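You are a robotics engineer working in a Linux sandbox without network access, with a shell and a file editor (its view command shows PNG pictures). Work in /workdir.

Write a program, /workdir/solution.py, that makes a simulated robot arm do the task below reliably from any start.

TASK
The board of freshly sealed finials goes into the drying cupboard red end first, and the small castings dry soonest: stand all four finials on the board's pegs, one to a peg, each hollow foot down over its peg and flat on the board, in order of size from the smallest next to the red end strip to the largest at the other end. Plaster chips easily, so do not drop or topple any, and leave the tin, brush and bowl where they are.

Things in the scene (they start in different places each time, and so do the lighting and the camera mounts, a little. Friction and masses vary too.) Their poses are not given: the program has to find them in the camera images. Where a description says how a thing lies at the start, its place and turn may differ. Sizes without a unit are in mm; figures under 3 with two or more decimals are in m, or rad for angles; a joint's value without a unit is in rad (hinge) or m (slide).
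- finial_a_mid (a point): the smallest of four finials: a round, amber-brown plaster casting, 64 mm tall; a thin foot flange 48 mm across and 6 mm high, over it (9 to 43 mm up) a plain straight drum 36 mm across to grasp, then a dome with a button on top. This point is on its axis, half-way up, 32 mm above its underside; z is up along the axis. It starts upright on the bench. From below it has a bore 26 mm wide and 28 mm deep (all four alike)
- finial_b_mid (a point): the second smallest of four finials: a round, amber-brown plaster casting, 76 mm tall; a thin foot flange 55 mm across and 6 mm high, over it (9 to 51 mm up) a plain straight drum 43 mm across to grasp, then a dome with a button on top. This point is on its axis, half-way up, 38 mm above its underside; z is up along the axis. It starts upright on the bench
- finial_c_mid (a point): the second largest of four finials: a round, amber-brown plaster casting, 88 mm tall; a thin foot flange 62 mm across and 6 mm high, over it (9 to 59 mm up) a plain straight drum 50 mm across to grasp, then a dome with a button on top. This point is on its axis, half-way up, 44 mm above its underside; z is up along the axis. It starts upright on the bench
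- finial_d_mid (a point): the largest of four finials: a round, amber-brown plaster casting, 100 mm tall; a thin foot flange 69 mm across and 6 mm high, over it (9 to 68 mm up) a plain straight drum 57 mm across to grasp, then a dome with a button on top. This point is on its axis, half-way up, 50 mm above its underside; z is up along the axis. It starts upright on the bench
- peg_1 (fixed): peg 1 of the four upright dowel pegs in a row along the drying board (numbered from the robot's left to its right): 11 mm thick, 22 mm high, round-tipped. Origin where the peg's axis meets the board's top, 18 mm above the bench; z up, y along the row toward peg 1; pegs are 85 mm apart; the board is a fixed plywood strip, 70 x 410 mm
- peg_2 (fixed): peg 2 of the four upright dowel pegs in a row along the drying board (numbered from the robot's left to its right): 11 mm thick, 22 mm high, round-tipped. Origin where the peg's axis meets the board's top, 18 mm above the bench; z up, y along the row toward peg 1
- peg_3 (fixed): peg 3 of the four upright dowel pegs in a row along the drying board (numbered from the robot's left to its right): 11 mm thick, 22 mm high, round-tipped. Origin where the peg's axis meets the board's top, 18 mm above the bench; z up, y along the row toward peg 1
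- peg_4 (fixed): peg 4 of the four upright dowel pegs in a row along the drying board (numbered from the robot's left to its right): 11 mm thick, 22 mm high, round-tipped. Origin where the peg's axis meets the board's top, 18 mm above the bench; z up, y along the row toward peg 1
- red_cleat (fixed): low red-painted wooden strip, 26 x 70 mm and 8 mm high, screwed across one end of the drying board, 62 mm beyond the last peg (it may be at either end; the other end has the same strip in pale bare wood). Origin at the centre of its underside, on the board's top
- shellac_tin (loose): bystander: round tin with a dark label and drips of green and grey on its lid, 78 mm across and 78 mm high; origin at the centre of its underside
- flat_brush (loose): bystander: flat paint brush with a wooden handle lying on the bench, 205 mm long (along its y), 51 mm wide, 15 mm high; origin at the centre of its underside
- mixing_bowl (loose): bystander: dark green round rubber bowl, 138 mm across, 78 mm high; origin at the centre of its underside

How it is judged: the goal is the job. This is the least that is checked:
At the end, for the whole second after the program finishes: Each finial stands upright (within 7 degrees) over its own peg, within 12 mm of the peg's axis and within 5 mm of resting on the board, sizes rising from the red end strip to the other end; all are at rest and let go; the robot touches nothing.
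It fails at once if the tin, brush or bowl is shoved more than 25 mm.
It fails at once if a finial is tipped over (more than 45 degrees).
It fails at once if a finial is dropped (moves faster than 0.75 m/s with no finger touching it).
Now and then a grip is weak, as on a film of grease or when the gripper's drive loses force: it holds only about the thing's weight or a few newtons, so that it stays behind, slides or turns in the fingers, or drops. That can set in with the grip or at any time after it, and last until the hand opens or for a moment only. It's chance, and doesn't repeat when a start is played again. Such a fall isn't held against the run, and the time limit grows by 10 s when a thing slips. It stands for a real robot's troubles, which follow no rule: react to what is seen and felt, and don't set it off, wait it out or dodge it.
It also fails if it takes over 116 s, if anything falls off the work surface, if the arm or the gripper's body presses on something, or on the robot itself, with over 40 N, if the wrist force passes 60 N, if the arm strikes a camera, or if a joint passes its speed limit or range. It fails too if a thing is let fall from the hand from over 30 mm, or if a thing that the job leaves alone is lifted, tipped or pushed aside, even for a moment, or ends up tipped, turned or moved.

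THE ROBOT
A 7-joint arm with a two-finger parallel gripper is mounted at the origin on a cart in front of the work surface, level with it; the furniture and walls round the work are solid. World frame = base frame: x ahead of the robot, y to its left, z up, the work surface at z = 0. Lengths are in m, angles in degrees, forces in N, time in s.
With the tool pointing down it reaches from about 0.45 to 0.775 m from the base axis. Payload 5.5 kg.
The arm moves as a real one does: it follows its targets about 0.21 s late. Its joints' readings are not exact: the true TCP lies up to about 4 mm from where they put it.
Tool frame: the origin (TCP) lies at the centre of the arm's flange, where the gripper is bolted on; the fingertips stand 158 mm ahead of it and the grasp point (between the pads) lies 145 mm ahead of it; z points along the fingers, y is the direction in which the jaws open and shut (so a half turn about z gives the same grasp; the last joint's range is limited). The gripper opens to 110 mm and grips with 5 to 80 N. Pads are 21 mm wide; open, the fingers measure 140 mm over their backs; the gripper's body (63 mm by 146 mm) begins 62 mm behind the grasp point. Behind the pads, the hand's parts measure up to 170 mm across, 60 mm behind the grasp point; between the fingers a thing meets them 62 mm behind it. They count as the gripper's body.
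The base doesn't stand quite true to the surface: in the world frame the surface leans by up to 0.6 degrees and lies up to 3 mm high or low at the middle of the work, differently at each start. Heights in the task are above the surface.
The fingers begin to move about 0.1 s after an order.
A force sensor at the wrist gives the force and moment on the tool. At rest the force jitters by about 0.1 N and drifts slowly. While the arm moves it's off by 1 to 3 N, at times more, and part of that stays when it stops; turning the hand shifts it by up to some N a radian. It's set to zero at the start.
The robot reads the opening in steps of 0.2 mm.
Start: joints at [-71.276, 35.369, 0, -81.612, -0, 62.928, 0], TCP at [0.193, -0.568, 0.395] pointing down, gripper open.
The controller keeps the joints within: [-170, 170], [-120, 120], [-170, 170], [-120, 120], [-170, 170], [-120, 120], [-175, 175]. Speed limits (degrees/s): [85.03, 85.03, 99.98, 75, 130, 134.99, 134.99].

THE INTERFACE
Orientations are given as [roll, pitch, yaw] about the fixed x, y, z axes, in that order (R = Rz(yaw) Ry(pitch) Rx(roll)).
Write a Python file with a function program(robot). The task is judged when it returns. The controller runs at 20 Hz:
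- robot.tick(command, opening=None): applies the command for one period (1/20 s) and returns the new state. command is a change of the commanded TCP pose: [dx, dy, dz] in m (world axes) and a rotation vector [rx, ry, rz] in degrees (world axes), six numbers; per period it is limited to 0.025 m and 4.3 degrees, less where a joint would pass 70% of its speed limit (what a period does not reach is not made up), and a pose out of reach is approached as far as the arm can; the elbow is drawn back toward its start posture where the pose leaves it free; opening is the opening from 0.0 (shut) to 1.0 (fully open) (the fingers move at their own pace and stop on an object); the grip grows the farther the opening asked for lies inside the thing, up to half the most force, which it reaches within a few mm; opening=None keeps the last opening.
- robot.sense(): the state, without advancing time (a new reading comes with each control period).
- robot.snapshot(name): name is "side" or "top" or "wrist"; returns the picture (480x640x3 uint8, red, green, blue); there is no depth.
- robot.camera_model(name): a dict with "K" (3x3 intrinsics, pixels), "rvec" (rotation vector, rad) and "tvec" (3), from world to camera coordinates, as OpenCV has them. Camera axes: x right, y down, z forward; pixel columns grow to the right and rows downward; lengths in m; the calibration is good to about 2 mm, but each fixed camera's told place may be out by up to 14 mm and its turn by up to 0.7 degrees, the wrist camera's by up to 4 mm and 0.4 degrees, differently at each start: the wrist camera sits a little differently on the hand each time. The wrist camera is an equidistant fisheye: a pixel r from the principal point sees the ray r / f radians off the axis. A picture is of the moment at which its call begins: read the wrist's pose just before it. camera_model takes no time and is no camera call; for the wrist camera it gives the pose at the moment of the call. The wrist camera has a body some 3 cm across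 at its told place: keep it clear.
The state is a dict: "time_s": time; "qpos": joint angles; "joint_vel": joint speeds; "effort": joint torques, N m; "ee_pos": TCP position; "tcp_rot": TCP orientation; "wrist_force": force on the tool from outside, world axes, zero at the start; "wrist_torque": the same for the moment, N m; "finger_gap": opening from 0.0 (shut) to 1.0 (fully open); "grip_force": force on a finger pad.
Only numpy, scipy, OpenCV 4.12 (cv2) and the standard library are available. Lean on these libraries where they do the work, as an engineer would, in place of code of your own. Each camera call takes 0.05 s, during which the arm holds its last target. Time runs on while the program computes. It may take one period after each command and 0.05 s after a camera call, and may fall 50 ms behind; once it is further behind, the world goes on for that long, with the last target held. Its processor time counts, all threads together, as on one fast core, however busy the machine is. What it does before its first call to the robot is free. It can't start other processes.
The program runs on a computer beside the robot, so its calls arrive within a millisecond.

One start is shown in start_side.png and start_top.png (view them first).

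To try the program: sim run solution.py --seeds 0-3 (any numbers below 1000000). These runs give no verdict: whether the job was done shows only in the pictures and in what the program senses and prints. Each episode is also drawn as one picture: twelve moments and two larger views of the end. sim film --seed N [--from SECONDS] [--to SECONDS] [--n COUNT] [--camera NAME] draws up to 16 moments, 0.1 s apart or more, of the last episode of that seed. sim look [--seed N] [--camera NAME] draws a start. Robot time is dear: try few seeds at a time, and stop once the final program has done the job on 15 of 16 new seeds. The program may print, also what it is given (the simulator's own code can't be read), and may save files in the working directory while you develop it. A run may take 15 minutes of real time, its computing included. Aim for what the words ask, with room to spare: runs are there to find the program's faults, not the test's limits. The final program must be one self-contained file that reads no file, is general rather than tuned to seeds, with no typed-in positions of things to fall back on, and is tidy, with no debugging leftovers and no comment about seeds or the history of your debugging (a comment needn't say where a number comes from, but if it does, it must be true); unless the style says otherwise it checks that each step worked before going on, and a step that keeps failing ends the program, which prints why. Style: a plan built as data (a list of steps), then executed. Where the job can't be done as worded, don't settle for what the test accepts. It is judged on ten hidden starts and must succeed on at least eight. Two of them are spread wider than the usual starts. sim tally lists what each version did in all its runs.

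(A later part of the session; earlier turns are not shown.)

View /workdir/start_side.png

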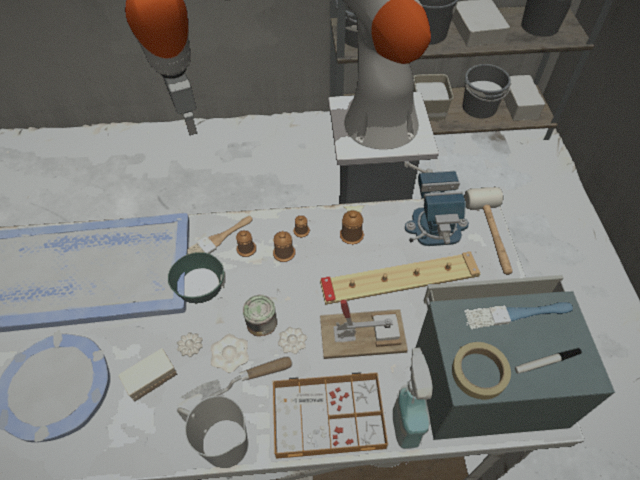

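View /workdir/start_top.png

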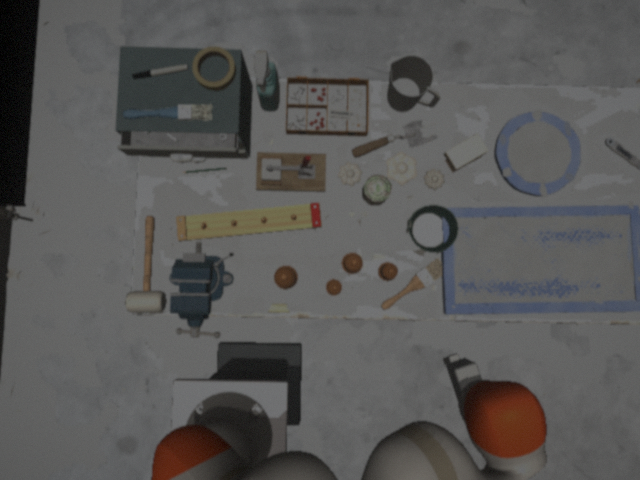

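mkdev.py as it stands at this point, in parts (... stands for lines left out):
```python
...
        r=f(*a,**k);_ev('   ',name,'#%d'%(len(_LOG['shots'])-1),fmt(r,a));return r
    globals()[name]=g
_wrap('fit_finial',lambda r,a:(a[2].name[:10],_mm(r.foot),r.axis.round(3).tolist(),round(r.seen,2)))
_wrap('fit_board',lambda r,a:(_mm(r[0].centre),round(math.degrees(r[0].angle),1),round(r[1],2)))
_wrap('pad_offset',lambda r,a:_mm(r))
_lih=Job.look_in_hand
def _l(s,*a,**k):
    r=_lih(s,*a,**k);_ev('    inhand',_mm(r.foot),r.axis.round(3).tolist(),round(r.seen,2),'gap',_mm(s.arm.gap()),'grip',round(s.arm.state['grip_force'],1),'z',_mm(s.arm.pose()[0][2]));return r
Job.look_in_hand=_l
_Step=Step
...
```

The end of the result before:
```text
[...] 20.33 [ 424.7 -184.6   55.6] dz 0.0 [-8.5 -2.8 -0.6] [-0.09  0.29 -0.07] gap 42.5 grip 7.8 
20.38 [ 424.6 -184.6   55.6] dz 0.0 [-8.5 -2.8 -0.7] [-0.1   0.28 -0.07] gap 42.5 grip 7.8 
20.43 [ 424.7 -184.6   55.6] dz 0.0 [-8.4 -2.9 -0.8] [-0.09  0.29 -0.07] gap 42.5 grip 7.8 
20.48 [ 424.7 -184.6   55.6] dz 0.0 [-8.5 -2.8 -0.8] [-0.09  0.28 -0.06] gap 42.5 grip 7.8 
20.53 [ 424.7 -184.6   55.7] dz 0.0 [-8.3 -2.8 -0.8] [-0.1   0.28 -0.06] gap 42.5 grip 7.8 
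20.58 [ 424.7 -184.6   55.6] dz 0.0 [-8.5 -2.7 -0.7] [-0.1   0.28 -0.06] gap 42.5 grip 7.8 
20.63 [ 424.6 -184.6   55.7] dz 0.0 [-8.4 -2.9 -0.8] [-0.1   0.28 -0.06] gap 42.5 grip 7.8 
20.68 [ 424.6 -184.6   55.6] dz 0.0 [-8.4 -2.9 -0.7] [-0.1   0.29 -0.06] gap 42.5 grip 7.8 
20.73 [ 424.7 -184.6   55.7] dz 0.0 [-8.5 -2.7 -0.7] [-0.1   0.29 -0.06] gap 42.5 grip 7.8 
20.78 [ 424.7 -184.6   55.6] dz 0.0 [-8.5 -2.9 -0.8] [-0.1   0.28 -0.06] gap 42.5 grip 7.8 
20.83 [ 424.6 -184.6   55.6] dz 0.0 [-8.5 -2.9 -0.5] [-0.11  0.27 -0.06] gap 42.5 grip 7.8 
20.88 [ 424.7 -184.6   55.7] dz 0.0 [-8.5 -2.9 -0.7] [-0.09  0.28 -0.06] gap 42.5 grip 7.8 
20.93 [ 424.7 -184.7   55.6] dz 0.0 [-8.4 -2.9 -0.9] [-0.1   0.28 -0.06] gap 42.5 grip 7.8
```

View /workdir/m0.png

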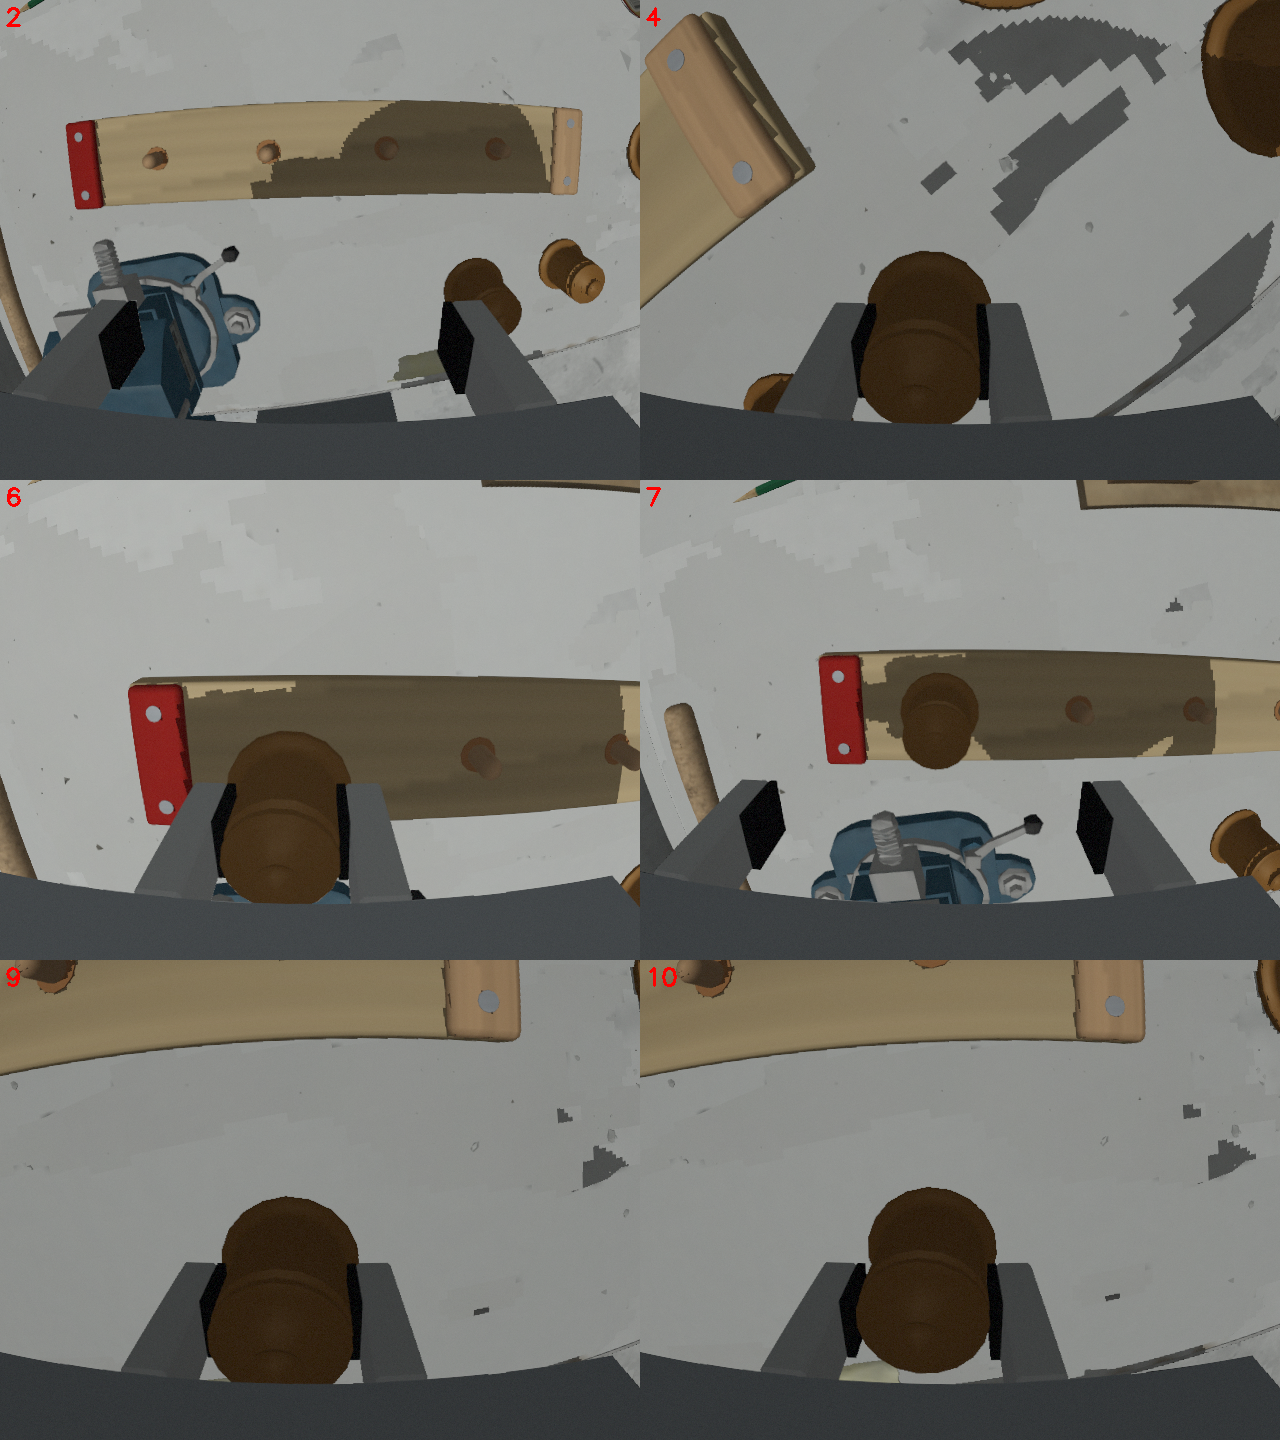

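```bash
cd /workdir; python3 - <<'E'
s=open('solution.py').read()
def rep(a,b):
    global s
    assert s.count(a)==1,(a,s.count(a)); s=s.replace(a,b)
def between(a,b,new):
    global s
    i=s.index(a); j=s.index(b,i) if b else len(s); s=s[:i]+new+s[j:]

between("# The hand\n","# The board",'''# The arm and hand
PERIOD = 0.05
SHOULDER_HEIGHT, UPPER_ARM, FOREARM, WRIST_TO_FLANGE = 0.36, 0.42, 0.40, 0.126
GRASP_AHEAD, TIP_AHEAD = 0.145, 0.158
MAX_GAP, PAD_WIDTH, PAD_LENGTH = 0.110, 0.021, 0.026

''')
between("CARRY_HEIGHTS =","def heading",'''SEARCH_HEIGHT = 0.270               # of the grasp point, when looking for a lost finial
TURNING_HEIGHT = 0.190              # of the grasp point, when turning a fallen finial over
CARRY_HEIGHTS = (0.06, 0.08, 0.10, 0.12, 0.14)  # of the foot: the lowest free one is used
JAW_PLAY = 0.018                    # extra opening round a finial that is not gripped
SQUEEZE = 0.0025                    # opening asked for inside the drum: firm, yet it yields to a knock
UPRIGHT = math.radians(7)           # a finial that leans less than this counts as standing
MAX_FAILURES = 5                    # for each finial, and for the steps that concern none


class StepFailed(Exception):
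    """A step did not do what it should; the message says what was seen or felt."""


''')
rep('''def pointing_down(yaw):''','''def leaning(axis):
    return math.acos(min(axis[2], 1.0))


def swing(a, b):
    """The shortest rotation that takes direction a to direction b."""
    return Rotation.align_vectors(b, a)[0]


def turns_between(first, last, shares):
    return Slerp([0, 1], Rotation.concatenate([first, last]))(shares)


def distances_along(path):
    return np.r_[0, np.cumsum(np.linalg.norm(np.diff(path, axis=0), axis=1) + 1e-9)]


def round_the_base(first, last, count):
    """Points from one place to another that keep their distance from the robot's base."""
    r, a, z = np.linspace(*[(math.hypot(*p[:2]), math.atan2(p[1], p[0]), p[2]) for p in (first, last)], count).T
    return np.c_[r * np.cos(a), r * np.sin(a), z]


def pointing_down(yaw):''')
rep('''        leaning = unit(axis + p[3:] @ sideways) if lean else axis
        return p[:3] - pivot * leaning, leaning''','''        fitted = unit(axis + p[3:] @ sideways) if lean else axis
        return p[:3] - pivot * fitted, fitted''')
between("def fit_board","def red_end_first",'''def fit_fallen(view, edges, shape, middle):
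    """The best fit near a place on the bench for a finial that may stand, lean or lie."""
    sag = (shape.flange_r - shape.drum_r) / (0.78 * shape.height)
    axes = [UP] + [unit(heading(a) - sag * UP) for a in np.arange(8) * math.pi / 4]
    fits = []
    for axis in axes:
        centre = middle + UP * (shape.height / 2 if axis is UP else shape.drum_r + 0.002)
        fit = Sighting(centre - axis * shape.height / 2, axis, 0.0)
        for _ in range(2):
            fit = fit_finial(view, edges, shape, fit.foot, fit.axis, (0.02, 0.02, 0.01), lean=0.3, reach=0.016)
        fits.append(fit)
    return max(fits, key=lambda fit: fit.seen)


def fit_board(view, edges, guess, spread, gates):
    """The board fitted to its outline and pegs, and the length of outline that agrees."""
    pixel = view.pixel_size(guess.centre)
    params, grazing = fit_outline(lambda p, rays: Board(p[:3], p[3]).miss(view.eye, rays),
                                  np.r_[guess.centre, guess.angle], spread, edges, gates, pixel)
    return Board(params[:3], params[3]), len(grazing) * pixel


''')
between("def spot_clutter","def pad_offset",'''def spot_clutter(view, board, finials):
    """Points filling the other things: wooden ones lie low, blue or green ones stand tall."""
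    grid = level_grid(*AREA, 0.004, 0.05)
    shade = view.sample(view.brightness, grid)
    shade -= np.median(shade)
    plain = ~ndimage.binary_dilation(view.sample(view.warmth, grid) > 0.35, iterations=2)
    cool = ndimage.binary_opening(view.sample(view.redness, grid) < -0.05, iterations=2)
    coloured = ndimage.binary_closing(cool | (shade < -0.25), iterations=2) & plain
    standing = ndimage.binary_fill_holes(ndimage.binary_propagation(cool & plain, mask=coloured))
    tallest = ndimage.binary_dilation(ndimage.binary_opening(cool & (shade < -0.4)), iterations=3)
    ground = grid * (1, 1, 0)
    wood = ndimage.binary_opening(view.sample(view.warmth, ground + 0.01 * UP) > 0.13) & (board.distance(ground) > 0.016)
    for foot in finials:
        wood &= np.linalg.norm(ground - foot, axis=2) > 0.055
    wood = ndimage.binary_closing(wood, np.ones((9, 9)))
    layers = [(wood, 0.012)] + [(standing, z) for z in (0.02, 0.04, 0.06, 0.078)] + [(tallest, z) for z in (0.095, 0.11)]
    return np.vstack([ground[::2, ::2][mask[::2, ::2]] + z * UP for mask, z in layers])


''')
between("def hand_clearance","def nearby",'''def hand_clearance(points, grasp, turn, gap):
    """The least distance from the hand to any of the points."""
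    local = (points - grasp) @ turn.as_matrix()
    local[:, 1] = np.abs(local[:, 1])
    jaw = gap / 2
    boxes = np.array([[(-0.012, jaw, -0.015), (0.012, jaw + 0.017, 0.013)],                # fingertip
                      [(-0.014, jaw, -0.038), (0.014, jaw + 0.024, -0.015)],               # finger
                      [(-0.016, jaw, -0.060), (0.016, jaw + 0.030, -0.038)],               # finger's root
                      [(-0.032, -0.1, -0.150), (0.032, max(0.073, jaw + 0.030), -0.060)],  # body
                      [(-0.095, -0.1, -0.150), (0.000, 0.034, -0.105)],                    # camera
                      [(-0.075, -0.1, -0.350), (0.075, 0.075, -0.150)]])                   # wrist
    beyond = np.maximum(boxes[:, None, 0] - local, local - boxes[:, None, 1])
    return (np.linalg.norm(np.maximum(beyond, 0), axis=2) + np.minimum(beyond.max(2), 0)).min(initial=1.0)


def arm_can_move(first, last):
    """Whether the arm, elbow up, gets from one hand pose to another well inside its joint limits."""
    count = 12
    turns = turns_between(first[1], last[1], np.linspace(0, 1, count))
    wrist = round_the_base(first[0], last[0], count) - turns.apply((GRASP_AHEAD + WRIST_TO_FLANGE) * UP) - SHOULDER_HEIGHT * UP
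    reach = np.linalg.norm(wrist, axis=1)
    if reach.min() < 0.42 or reach.max() > 0.78:
        return False
    pitch = np.arccos(wrist[:, 2] / reach) + np.arccos((reach ** 2 + FOREARM ** 2 - UPPER_ARM ** 2) / (2 * reach * FOREARM))
    forearm = Rotation.from_euler("ZY", np.c_[np.arctan2(wrist[:, 1], wrist[:, 0]), pitch])
    roll, bend, twist = (forearm.inv() * turns).as_euler("ZYZ", degrees=True).T
    return np.abs(roll).max() < 120 and 20 < bend.min() and bend.max() < 112 and np.abs(twist).max() < 150


''')
between("def plan_route","    reach = np.linalg.norm(grid",'''def room_map(things):
    """A level grid over the work area, and the distance from each of its points to the things."""
    grid = level_grid(*AREA, 0.01, 0.0)
    return grid, spatial.cKDTree(things[:, :2]).query(grid[..., :2], distance_upper_bound=0.15)[0]


def plan_route(start, goal, things, board, radius):
    """A smooth level path that goes round things and spends little time over the board."""
    grid, room = room_map(things)
''')
rep("reshape(free.shape)","reshape(room.shape)")
rep("optimize, sparse\n","optimize, sparse, spatial\n")
rep("node := toward_goal[node]) not in (last, -9999):","node := toward_goal[node]) >= 0 and node != last:")
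between("class Arm:",None,'''class Arm:
    """Moves the grasp point, and stops at an unexpected touch or when the grip fades."""

    def __init__(self, robot):
        self.robot, self.state = robot, robot.sense()
        self.target, self.turn = self.pose()
        self.forces = [self.force()] * 8
        self.least_grip = 0.0
        self.camera_error = np.zeros(3)

    def flange(self):
        return np.array(self.state["ee_pos"]), Rotation.from_euler("xyz", self.state["tcp_rot"], degrees=True)

    def pose(self):
        tcp, turn = self.flange()
        return tcp + turn.apply(GRASP_AHEAD * UP), turn

    def gap(self):
        return self.state["finger_gap"] * MAX_GAP

    def grip(self):
        return self.state["grip_force"]

    def force(self):
        return np.array(self.state["wrist_force"])

    def look(self, camera="wrist"):
        self.state = self.robot.sense()
        model = self.robot.camera_model(camera)
        view = View(self.robot.snapshot(camera), model, fisheye=camera == "wrist")
        if camera == "wrist":
            view.eye -= self.flange()[1].apply(self.camera_error)
        return view

    def tick(self, target=None, turn=None, gap=None):
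        target = self.target if target is None else target
        turn = self.turn if turn is None else turn
        shift = target - self.target - GRASP_AHEAD * (turn.apply(UP) - self.turn.apply(UP))
        command = np.r_[shift, (turn * self.turn.inv()).as_rotvec(degrees=True)]
        self.state = self.robot.tick(command, None if gap is None else min(gap / MAX_GAP, 1.0))
        self.target, self.turn = target, turn
        self.forces = self.forces[1:] + [self.force()]

    def wait(self, seconds):
        for _ in range(round(seconds / PERIOD)):
            self.tick()

    def halt(self):
        """Take the target back to where the arm is."""
        here, turn = self.pose()
        steps = 1 + int(np.linalg.norm(here - self.target) / 0.012)
        turns = turns_between(self.turn, turn, np.linspace(0, 1, steps + 1))
        for k, point in enumerate(np.linspace(self.target, here, steps + 1)[1:], 1):
            self.tick(point, turns[k])

    def check(self):
        if np.linalg.norm(self.forces[-1] - self.forces[0]) > 12:
            self.halt()
            self.forces = [self.force()] * len(self.forces)
            raise StepFailed("the hand met something")
        if self.grip() < self.least_grip:
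            raise StepFailed(f"the grip fell to {self.grip():.1f} N")

    def follow(self, points, turn=None, speed=0.25, accel=0.7):
        """Run through the points, turning on the way, with a gentle start and stop."""
        turn = self.turn if turn is None else turn
        path = np.vstack([self.target, points])
        run = distances_along(path)
        angle = (turn * self.turn.inv()).magnitude()
        tilt = np.linalg.norm(turn.apply(UP) - self.turn.apply(UP))
        cruise = max(run[-1] / speed, angle / math.radians(60), tilt / math.radians(35), PERIOD)
        ramp = min(run[-1] / cruise / accel + 0.1, max(cruise, 0.2))
        pace = np.convolve(np.ones(math.ceil(cruise / PERIOD)), np.ones(math.ceil(ramp / PERIOD)))
        shares = np.minimum(np.cumsum(pace) / pace.sum(), 1)
        turns = turns_between(self.turn, turn, shares)
        for k, share in enumerate(shares):
            self.tick(np.array([np.interp(share * run[-1], run, axis) for axis in path.T]), turns[k])
            self.check()

    def settle(self, within=0.0005):
        """Wait for the arm to arrive, making up what the controller left out of the move."""
        goal, turn = self.target, self.turn
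        for _ in range(3):
            for _ in range(20):
                here, now = self.pose()
                if np.linalg.norm(here - goal) < within and (now * turn.inv()).magnitude() < 6 * within:
                    return
                self.tick()
                self.check()
            self.target, self.turn = self.pose()
            self.follow(goal, turn, speed=0.1)
        raise StepFailed("the arm cannot reach its target")

    def rise(self, height=TRAVEL_HEIGHT):
        if self.target[2] < height - 0.001:
            self.follow(np.r_[self.target[:2], height])

    def travel(self, place, height, turn):
        """Go up, then round the base to a height over a place, and come to rest there."""
        self.rise()
        self.follow(round_the_base(self.target, np.r_[place[:2], height], 20)[1:], turn, speed=0.3)
        self.settle()

    def feel_down(self, level):
        """Sink, slowly near the level, until something bears the load or the level is well passed."""
        rest = self.force()[2]
        while self.target[2] > level - 0.005:
            speed = np.clip(4 * (self.target[2] - level - 0.002), 0.006, 0.04)
            self.tick(self.target - speed * PERIOD * UP)
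            if self.force()[2] - rest > 2.5:
                self.halt()
                break
        self.wait(0.15)
        self.forces = [self.force()] * len(self.forces)

    def jaws(self, gap):
        """Move the fingers gently to an opening and wait until they stand still."""
        for opening in np.linspace(self.gap(), gap, 2 + int(abs(self.gap() - gap) / 0.004))[1:]:
            self.tick(gap=opening)
        self.wait(0.15)
        for _ in range(40):
            before = self.gap()
            self.tick()
            if abs(self.gap() - before) < 0.0001:
                break
        self.forces = [self.force()] * len(self.forces)


# ---------------------------------------------------------------- the job

Step = namedtuple("Step", "action rank")


def steps(rank, *actions):
    return [Step(action, rank) for action in actions]


class Job:
    """What is known of the bench, and the actions that steps are made of.

    Finials are ranked by size from 0, and so are their pegs from the red strip. An action raises
    StepFailed if its check fails, and may return further steps to be done next.
    """

    def __init__(self, robot):
        self.arm = Arm(robot)
        self.board = self.clutter = None
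        self.finials = []    # the latest Sighting of each
        self.in_hand = None  # the held finial's Sighting, from the grasp point in tool axes

    # -- what the actions share

    def bench_level(self):
        return self.board.centre[2] - BOARD_TOP

    def obstacles(self, but):
        """Points on the clutter and on all finials but one."""
        others = [f.foot + swing(UP, f.axis).apply(SHAPES[k].skin) for k, f in enumerate(self.finials) if k != but]
        return np.vstack([self.clutter] + others)

    def free_spots(self, rank, near, margin):
        """Places on the bench, between the start places and the board, with room to stand a finial; nearest first."""
        grid, room = room_map(self.obstacles(rank))
        need = SHAPES[rank].flange_r + margin
        reach = np.linalg.norm(grid, axis=2)
        spots = grid[(room > need + 0.005) & (self.board.distance(grid) > need) & (0.45 < reach) & (reach < 0.7)
                     & (grid[..., 0] > self.bench_edge)]
        return spots[np.argsort(np.linalg.norm(spots[:, :2] - near[:2], axis=1))] + self.bench_level() * UP

    def grasp_yaw(self, rank):
        """The yaw with most room round a standing finial; near the placing yaw if there is plenty."""
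        shape = SHAPES[rank]
        grasp = self.finials[rank].foot + shape.grip_height * UP
        points = nearby(self.obstacles(rank), grasp, 0.13)
        yaws = np.radians(np.arange(95, 266, 5))
        room = np.array([hand_clearance(points, grasp, pointing_down(yaw), 2 * shape.drum_r + JAW_PLAY) for yaw in yaws])
        return yaws[np.argmax(np.minimum(room, 0.025) - 0.004 * np.abs(yaws - self.board.hand_yaw()))]

    def held(self):
        """The held finial's Sighting in the world."""
        grasp, turn = self.arm.pose()
        return Sighting(grasp + turn.apply(self.in_hand.foot), turn.apply(self.in_hand.axis), self.in_hand.seen)

    def note_in_hand(self, seen):
        grasp, turn = self.arm.pose()
        self.in_hand = Sighting(turn.inv().apply(seen.foot - grasp), turn.inv().apply(seen.axis), seen.seen)

    def look_in_hand(self, rank):
        """Measure the held finial again, also if it has slid or turned; return the picture."""
        view, shape = self.arm.look(), SHAPES[rank]
        edges, last = view.edges(), self.held()
        grasp, turn = self.arm.pose()
        fits = []
        for pitch, slide in itertools.product((0, -0.25, 0.25, -0.5, 0.5), (0, 0.012, 0.024)):
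            pivot = Rotation.from_rotvec(turn.apply((0, pitch, 0)))
            fits.append(fit_finial(view, edges, shape, grasp + pivot.apply(last.foot - grasp) - slide * UP,
                                   pivot.apply(last.axis), (0.004, 0.004, 0.01), lean=0.03, reach=0.008))
            if fits[-1].seen > max(0.35, min(0.8 * last.seen, 0.45)):
                break
        best = max(fits, key=lambda fit: fit.seen)
        if best.seen < 0.25:
            raise StepFailed("it is not seen between the fingers")
        self.note_in_hand(best)
        return view

    def close_on(self, rank, grasp):
        arm, drum = self.arm, 2 * SHAPES[rank].drum_r
        arm.follow(grasp, speed=0.15, accel=0.4)
        arm.settle(0.001)
        arm.jaws(drum - SQUEEZE)
        self.note_in_hand(self.finials[rank]._replace(seen=0.0))
        if abs(arm.gap() - drum) > 0.002 or arm.grip() < 8:
            raise StepFailed(f"the fingers closed to {arm.gap() * 1000:.1f} mm with {arm.grip():.1f} N")
        arm.least_grip = 0.6 * arm.grip()
        self.look_in_hand(rank)

    def lower_onto(self, rank, spot):
        """From right above, bring the held finial's foot down on a spot and check that it is there."""
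        arm = self.arm
        arm.least_grip = 0.0
        level = spot[2] - arm.turn.apply(self.in_hand.foot)[2]
        arm.feel_down(level)
        self.finials[rank] = Sighting(spot, UP, 0.0)
        if arm.pose()[0][2] > level + 0.005 and arm.grip() > 0.5:
            self.look_in_hand(rank)
            if self.held().foot[2] > spot[2] + 0.006:
                raise StepFailed("it came to rest too high")

    def seated(self, view, rank):
        peg = self.board.peg(rank)
        seen = fit_finial(view, view.edges(), SHAPES[rank], peg, spread=(0.01, 0.01, 0.01), lean=0.05)
        return (seen.seen > 0.5 and leaning(seen.axis) < UPRIGHT
                and np.linalg.norm((seen.foot - peg)[:2]) < 0.01 and abs(seen.foot[2] - peg[2]) < 0.008)

    def go_over_board(self):
        turn = pointing_down(self.board.hand_yaw())
        self.arm.travel(self.board.centre + turn.apply((0.05, 0.014, 0)), SURVEY_HEIGHT, turn)

    # -- getting to know the bench

    def map_bench(self, _):
        view = self.arm.look("top")
        self.board = red_end_first(view, spot_board(view))
        patches = amber_patches(view, self.board)[:len(SHAPES)]
        if len(patches) < len(SHAPES):
            raise StepFailed("fewer than four finials are in view")
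        feet = [foot for foot, _ in sorted(patches, key=lambda patch: patch[1])]
        self.finials = [Sighting(foot, UP, 0.0) for foot in feet]
        self.clutter = spot_clutter(view, self.board, feet)

    def measure_board(self, _):
        arm = self.arm
        self.go_over_board()
        arm.camera_error = arm.camera_error + pad_offset(arm.look(), *arm.flange(), arm.gap())
        view = arm.look()
        board, outline = fit_board(view, view.edges(), self.board, (0.03, 0.03, 0.01, 0.1), (0.03, 0.015, 0.005, 0.002))
        if outline < 0.6 or abs(board.centre[2] - BOARD_TOP) > 0.015:
            raise StepFailed("the board's outline does not fit the picture")
        correction = board.centre - self.board.centre
        self.board = red_end_first(view, board)
        self.clutter += correction
        self.finials = [f._replace(foot=f.foot + correction) for f in self.finials]
        self.bench_edge = min(f.foot[0] for f in self.finials)

    # -- moving one finial

    def measure(self, rank):
        arm, foot = self.arm, self.finials[rank].foot
        arm.rise()
        arm.tick(gap=MAX_GAP)
        arm.travel(foot, TRAVEL_HEIGHT, pointing_down(self.grasp_yaw(rank)))
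        view = arm.look()
        seen = fit_finial(view, view.edges(), SHAPES[rank], foot)
        if seen.seen < 0.7:
            raise StepFailed("it is not standing where it was last seen")
        self.finials[rank] = seen

    def grasp(self, rank):
        arm, shape = self.arm, SHAPES[rank]
        grasp = self.finials[rank].foot + shape.grip_height * UP
        arm.tick(gap=2 * shape.drum_r + JAW_PLAY)
        arm.follow(np.r_[grasp[:2], arm.target[2]], pointing_down(self.grasp_yaw(rank)))
        self.close_on(rank, grasp)

    def lift(self, rank):
        arm, before = self.arm, self.in_hand
        arm.follow(arm.target + 0.012 * UP, speed=0.06)
        arm.settle(0.003)
        self.look_in_hand(rank)
        if np.linalg.norm(self.in_hand.foot - before.foot) > 0.004:
            raise StepFailed("it did not come up with the hand")

    def carry_to(self, rank, spot, turn):
        """Take the held finial round the other things to a spot, as low as they allow."""
        arm, shape = self.arm, SHAPES[rank]
        hang = turn.apply(self.in_hand.foot)
        things = self.obstacles(rank)
        path = plan_route(arm.target, spot - hang, things, self.board, shape.flange_r)
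        run = distances_along(path)
        turns = turns_between(arm.turn, turn, run / run[-1])
        for height in np.add(CARRY_HEIGHTS, self.bench_level()):
            lifted = path + (height - hang[2]) * UP
            high = things[things[:, 2] > height - 0.02]
            if all(len(nearby(high, p, shape.flange_r + 0.008)) == 0
                   and hand_clearance(nearby(high, p, 0.12), p, turns[k], arm.gap()) > 0.01 for k, p in enumerate(lifted)):
                break
        arm.follow(lifted[0], speed=0.15)
        arm.follow(lifted[1:], turn, speed=0.2, accel=0.5)
        arm.follow(spot - hang + 0.04 * UP, speed=0.15)

    def carry(self, rank):
        self.carry_to(rank, self.board.peg(rank), pointing_down(self.board.hand_yaw()))

    def seat(self, rank):
        """Measure finial and board in one picture from close by, line them up and lower."""
        arm = self.arm
        arm.least_grip = min(arm.least_grip, 0.5)
        arm.settle(0.001)
        view = self.look_in_hand(rank)
        board, outline = fit_board(view, view.edges(), self.board, (0.002, 0.002, 0.003, 0.003), (0.005, 0.002))
        peg = (board if outline > 0.1 else self.board).peg(rank)
        self.straighten()
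        arm.follow(np.r_[(peg - arm.turn.apply(self.in_hand.foot))[:2], arm.target[2]], speed=0.05)
        self.lower_onto(rank, peg)

    def straighten(self):
        """Tilt the hand so that a finial that has turned in the fingers hangs upright."""
        axis = self.held().axis
        if leaning(axis) > UPRIGHT:
            self.arm.follow(self.arm.target, swing(axis, UP) * self.arm.turn)
            self.arm.settle(0.002)

    def release(self, rank):
        arm = self.arm
        arm.least_grip, self.in_hand = 0.0, None
        arm.jaws(2 * SHAPES[rank].drum_r + 0.014)
        if arm.gap() < 2 * SHAPES[rank].drum_r + 0.008:
            raise StepFailed("the fingers did not open")
        arm.rise()
        arm.tick(gap=MAX_GAP)

    def confirm(self, rank):
        self.arm.settle(0.001)
        if not self.seated(self.arm.look(), rank):
            raise StepFailed("it is not seen standing over its peg")

    def inspect(self, _):
        self.go_over_board()
        view = self.arm.look()
        astray = [rank for rank in range(len(SHAPES)) if not self.seated(view, rank)]
        if astray:
            return [Step(Job.doubt, rank) for rank in astray] + steps(None, Job.inspect)

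    # -- putting things right

    def doubt(self, rank):
        raise StepFailed("in the last look it is not standing over its peg")

    def put_down(self, rank):
        """Empty the hand: stand what it still holds on its peg or on the bench, whichever is nearer."""
        arm = self.arm
        arm.least_grip = 0.0
        if self.in_hand is None:
            return None
        arm.settle(0.004)
        if arm.grip() < 0.3:
            self.finials[rank] = self.finials[rank]._replace(foot=self.held().foot * (1, 1, 0))
            return steps(rank, Job.release)
        self.look_in_hand(rank)
        now, start = self.held(), self.finials[rank]
        if np.linalg.norm(now.foot - start.foot) < 0.005:
            return steps(rank, Job.release)
        peg = self.board.peg(rank)
        spots = [peg, *self.free_spots(rank, now.foot, 0.008)[:1]]
        if leaning(start.axis) < UPRIGHT and self.board.distance(start.foot) > 0:
            spots.append(start.foot)
        spot = min(spots, key=lambda s: np.linalg.norm((s - now.foot)[:2]) * (0.5 if s is peg else 1))
        if leaning(now.axis) > 0.6:
            return self.lay_back(rank)
        if spot is peg:
            return steps(rank, Job.carry, Job.seat, Job.release)
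        self.straighten()
        if np.linalg.norm((spot - now.foot)[:2]) > 0.01:
            self.carry_to(rank, spot, arm.turn)
            arm.settle(0.003)
        self.lower_onto(rank, spot)
        return steps(rank, Job.release)

    def lay_back(self, rank):
        """Lower a finial that is held on its side onto the nearest free piece of bench."""
        arm, shape = self.arm, SHAPES[rank]
        now = self.held()
        if now.foot[2] > self.bench_level() + 0.06:
            arm.travel(self.free_spots(rank, now.foot, 0.04)[0], arm.target[2], arm.turn)
        lowest = (self.held().foot + swing(UP, now.axis).apply(shape.skin))[:, 2].min()
        arm.feel_down(arm.pose()[0][2] - lowest + self.bench_level())
        self.finials[rank] = self.held()
        return steps(rank, Job.release)

    def find(self, rank):
        """Look for a finial from above, first where it was last, and return the steps it needs."""
        arm, shape, last = self.arm, SHAPES[rank], self.finials[rank].foot
        arm.rise()
        arm.tick(gap=MAX_GAP)
        sweep = sorted((0.55 * heading(a) for a in (-0.7, -0.3, 0.1)), key=lambda p: np.linalg.norm(p - last))
        for place in [last] + sweep:
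            vantage = unit(place * (1, 1, 0)) * np.clip(np.linalg.norm(place[:2]), 0.46, 0.68)
            arm.travel(vantage, SEARCH_HEIGHT, pointing_down(math.pi))
            view = arm.look()
            if self.seated(view, rank):
                self.finials[rank] = Sighting(self.board.peg(rank), UP, 1.0)
                return None
            edges = view.edges()
            patches = sorted((middle for middle, _ in amber_patches(view, self.board)[:6]), key=lambda p: np.linalg.norm(p - last))
            for middle in patches:
                seen = fit_fallen(view, edges, shape, middle + self.bench_level() * UP)
                if seen.seen > 0.7:
                    return self.steps_for(rank, seen)
        raise StepFailed("it is nowhere to be seen")

    def steps_for(self, rank, seen):
        for other, taken in enumerate(self.finials):
            if other != rank and np.linalg.norm((taken.foot - seen.foot)[:2]) < 0.02:
                self.finials[other] = self.finials[rank]  # the rough map had their sizes the wrong way round
        if leaning(seen.axis) < UPRIGHT:
            self.finials[rank] = seen._replace(axis=UP)
            return steps(rank, *MOVE_TO_PEG)
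        self.finials[rank] = seen
        return steps(rank, Job.grasp_fallen, Job.lift, Job.turn_over, Job.release, Job.find)

    def plan_turn_over(self, rank):
        """Hand poses to take a fallen finial and to stand it up or, failing that, to lay it another way."""
        shape, seen = SHAPES[rank], self.finials[rank]
        lean, side = leaning(seen.axis), unit(np.cross(UP, seen.axis))
        grasp = seen.foot + seen.axis * (shape.grip_height - 0.004 * rank)
        grasp[2] = max(grasp[2], self.bench_level() + 0.024)
        strip = level_grid(*AREA, 0.008, self.board.centre[2]).reshape(-1, 3)
        pegs = [self.board.peg(k) + PEG_HEIGHT * UP for k in range(len(SHAPES))]
        things = np.vstack([self.obstacles(rank), strip[self.board.distance(strip) < 0], pegs])
        home = np.r_[0.55 * unit(grasp[:2]), TURNING_HEIGHT], pointing_down(math.pi)

        def over(pose):
            return np.r_[pose[0][:2], TURNING_HEIGHT], pose[1]

        def usable(pose, room):
            return (arm_can_move(home, over(pose)) and arm_can_move(over(pose), pose)
                    and hand_clearance(nearby(things, pose[0], 0.35), *pose, 2 * shape.drum_r + JAW_PLAY) > room)

        spots = []
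        for spot in self.free_spots(rank, grasp, 0.03):
            if len(spots) < 6 and all(np.linalg.norm(spot - other) > 0.06 for other in spots):
                spots.append(spot)
        yaws = sorted(np.radians(np.arange(-180, 180, 20)), key=abs)
        tilts = sorted({min(lean, math.radians(t)) for t in (45, 38, 32)}, reverse=True) + [0.0]
        for tilt, sign in itertools.product(tilts, (1, -1)):
            jaws_across = pointing_down(math.atan2(sign * side[1], sign * side[0]) + math.pi / 2)
            take = grasp, Rotation.from_rotvec(tilt * side) * jaws_across
            if not usable(take, 0.001):
                continue
            stands = lean - tilt < math.radians(68)
            for spot, yaw in itertools.product(spots, yaws):
                change = Rotation.from_rotvec(yaw * UP) * Rotation.from_rotvec(-lean * side * stands)
                if stands:
                    leave = spot + change.apply(grasp - seen.foot), change * take[1]
                else:
                    leave = np.r_[spot[:2], grasp[2]], change * take[1]
                    again = leave[0], Rotation.from_rotvec(math.radians(38) * change.apply(side)) * leave[1]
                    if not usable(again, 0.015):
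                        continue
                if usable(leave, 0.012) and arm_can_move(over(take), over(leave)):
                    return take, leave
        raise StepFailed("it has fallen where the hand cannot take it")

    def grasp_fallen(self, rank):
        arm, shape, seen = self.arm, SHAPES[rank], self.finials[rank]
        for height in (TURNING_HEIGHT, None):
            (grasp, turn), self.leave = self.plan_turn_over(rank)
            if height is None:
                break
            arm.travel(unit(grasp * (1, 1, 0)) * np.clip(np.linalg.norm(grasp[:2]), 0.45, 0.72), height, pointing_down(math.pi))
            view = arm.look()
            seen = fit_finial(view, view.edges(), shape, seen.foot, seen.axis, (0.02, 0.02, 0.005), lean=0.1)
            if seen.seen < 0.7:
                raise StepFailed("it has rolled on")
            self.finials[rank] = seen
        arm.tick(gap=2 * shape.drum_r + JAW_PLAY)
        arm.travel(grasp, TURNING_HEIGHT, turn)
        self.close_on(rank, grasp)

    def turn_over(self, rank):
        arm, (place, turn) = self.arm, self.leave
        arm.rise(TURNING_HEIGHT)
        arm.travel(place, TURNING_HEIGHT, turn)
        self.look_in_hand(rank)
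        now = self.held()
        lowest = (now.foot + swing(UP, now.axis).apply(SHAPES[rank].skin))[:, 2].min()
        level = arm.target[2] - lowest + self.bench_level()
        arm.follow(np.r_[place[:2], level + 0.02], speed=0.15)
        arm.settle(0.002)
        arm.least_grip = 0.0
        arm.feel_down(level)
        self.finials[rank] = self.held()


MOVE_TO_PEG = (Job.measure, Job.grasp, Job.lift, Job.carry, Job.seat, Job.release, Job.confirm)


def make_plan():
    plan = steps(None, Job.map_bench, Job.measure_board)
    for rank in range(len(SHAPES)):
        plan += steps(rank, *MOVE_TO_PEG)
    return plan + steps(None, Job.inspect)


def execute(job, plan):
    """Work through the plan. After a failure the finial concerned is put down, found and planned anew."""
    failures = Counter()
    while plan:
        step, *plan = plan
        try:
            plan = (step.action(job, step.rank) or []) + plan
        except StepFailed as why:
            subject = "bench" if step.rank is None else SHAPES[step.rank].name
            print(f"{subject}: step '{step.action.__name__}' failed: {why}")
            failures[step.rank] += 1
            if failures[step.rank] >= MAX_FAILURES:
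                print(f"Giving up after {MAX_FAILURES} failures with the {subject}.")
                return
            if step.rank is None:
                plan = [step] + plan
            else:
                plan = steps(step.rank, Job.put_down, Job.find) + [s for s in plan if s.rank != step.rank]
    print("All four finials are seen standing on their pegs.")


def program(robot):
    execute(Job(robot), make_plan())
''')
rep("import math\n","import itertools\nimport math\n")
open('solution.py','w').write(s)
m=open('mkdev.py').read()
m=m.replace("r=_lih(s,*a,**k);_ev(","q=_lih(s,*a,**k);r=s.in_hand;_ev(").replace("_mm(s.arm.pose()[0][2]));return r","_mm(s.arm.pose()[0][2]));return q")
m=m.replace("_mm(r[0].centre),round(math","_mm(r[0].centre),'d',_mm(r[0].centre-a[2].centre),round(math")
open('mkdev.py','w').write(m)
E
rm d/ev_* d/log_*; python3 mkdev.py; sim run dev.py --seeds 0-1; cat d/ev_*
```

```text
seed 0: stopped at 13.61 s: the force at the wrist passed 60 N (13.61 s, 0.16 s of it while the program computed)
  peaks (forces smoothed over 0.04 s; joint_speed as a share of its limit): {'wrist_N': 62.05, 'joint_speed': 0.45}
  printed:
    log 8448
seed 1: stopped at 12.56 s: the force at the wrist passed 60 N (12.56 s, 0.16 s of it while the program computed)
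  peaks (forces smoothed over 0.04 s; joint_speed as a share of its limit): {'wrist_N': 60.72, 'joint_speed': 0.32}
  printed:
    log 1339
seed 0 drawn, picture: /workdir/pics/film_7_0.png
seed 1 drawn, picture: /workdir/pics/film_7_1.png
2 run
  0.00 map_bench (None,) [192.6, -568.2, 250.0] yaw 109 peg 
  0.21 measure_board (None,) [192.6, -568.2, 250.0] yaw 109 peg 
  3.61     pad_offset #1 [0.9, 2.4, -1.8]
  3.66     fit_board #2 ([589.8, -9.1, 15.3], 'd', [13.8, -19.1, -2.7], 277.6, np.float64(1.0))
  3.66 measure (0,) [524.8, 18.4, 215.0] yaw 186 peg 
  5.26     fit_finial #3 ('smallest f', [503.3, -146.7, -0.4], [0.0, 0.0, 1.0], 1.0)
  5.26 grasp (0,) [505.6, -147.9, 160.2] yaw 170 peg 
  7.71     fit_finial #4 ('smallest f', [503.6, -146.8, 0.6], [0.019, 0.0, 1.0], 0.58)
  7.71     inhand [-0.3, -0.0, 29.0] [-0.019, 0.003, -1.0] 0.58 gap 35.0 grip 40.0 z 29.6
  7.71 lift (0,) [503.3, -146.7, 29.6] yaw 170 peg 
  8.26     fit_finial #5 ('smallest f', [504.3, -147.1, 11.7], [0.04, -0.003, 0.999], 0.53)
  8.26     inhand [-1.0, -0.2, 27.2] [-0.039, 0.004, -0.999] 0.53 gap 35.0 grip 40.0 z 38.9
  8.26 carry (0,) [503.3, -146.7, 38.9] yaw 170 peg 
 10.96 seat (0,) [573.0, 115.6, 84.0] yaw 188 peg 
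 11.16     fit_finial #6 ('smallest f', [573.2, 116.8, 56.2], [0.063, 0.011, 0.998], 0.61)
 11.16     inhand [-1.1, -0.4, 26.8] [-0.064, 0.003, -0.998] 0.61 gap 35.0 grip 40.0 z 83.1
 11.16     fit_board #6 ([588.2, -7.8, 12.0], 'd', [-1.6, 1.2, -3.3], 277.7, np.float64(0.5))
  0.00 map_bench (None,) [192.6, -568.3, 250.0] yaw 109 peg 
  0.21 measure_board (None,) [192.6, -568.3, 250.0] yaw 109 peg 
  3.31     pad_offset #1 [1.5, -1.5, -2.4]
  3.36     fit_board #2 ([562.1, -78.9, 19.6], 'd', [-5.9, -0.9, 1.6], 261.7, np.float64(0.97))
  3.36 measure (0,) [521.2, -55.8, 215.0] yaw 170 peg 
  5.21     fit_finial #3 ('smallest f', [428.9, -272.0, 1.8], [0.0, 0.0, 1.0], 1.0)
  5.21 grasp (0,) [428.8, -267.5, 160.1] yaw 135 peg 
  7.71     fit_finial #4 ('smallest f', [429.4, -272.1, 2.8], [0.003, -0.016, 1.0], 0.53)
  7.71     inhand [-0.4, 0.3, 29.0] [-0.012, -0.011, -1.0] 0.53 gap 35.0 grip 40.0 z 31.8
  7.71 lift (0,) [428.9, -272.0, 31.8] yaw 140 peg 
  8.26     fit_finial #5 ('smallest f', [429.6, -272.6, 13.6], [0.024, -0.03, 0.999], 0.58)
  8.26     inhand [-0.8, 0.0, 27.4] [-0.038, -0.008, -0.999] 0.58 gap 35.0 grip 40.0 z 41.1
  8.26 carry (0,) [428.9, -272.0, 41.1] yaw 140 peg 
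 12.01 seat (0,) [581.7, 46.4, 88.6] yaw 172 peg 
 12.21     fit_finial #6 ('smallest f', [581.1, 47.0, 60.9], [0.054, -0.019, 0.998], 0.56)
 12.21     inhand [-1.0, 0.0, 26.7] [-0.056, -0.011, -0.998] 0.56 gap 35.0 grip 40.0 z 87.6
 12.21     fit_board #6 ([560.5, -78.3, 16.2], 'd', [-1.5, 0.6, -3.4], 261.8, np.float64(0.47))
```

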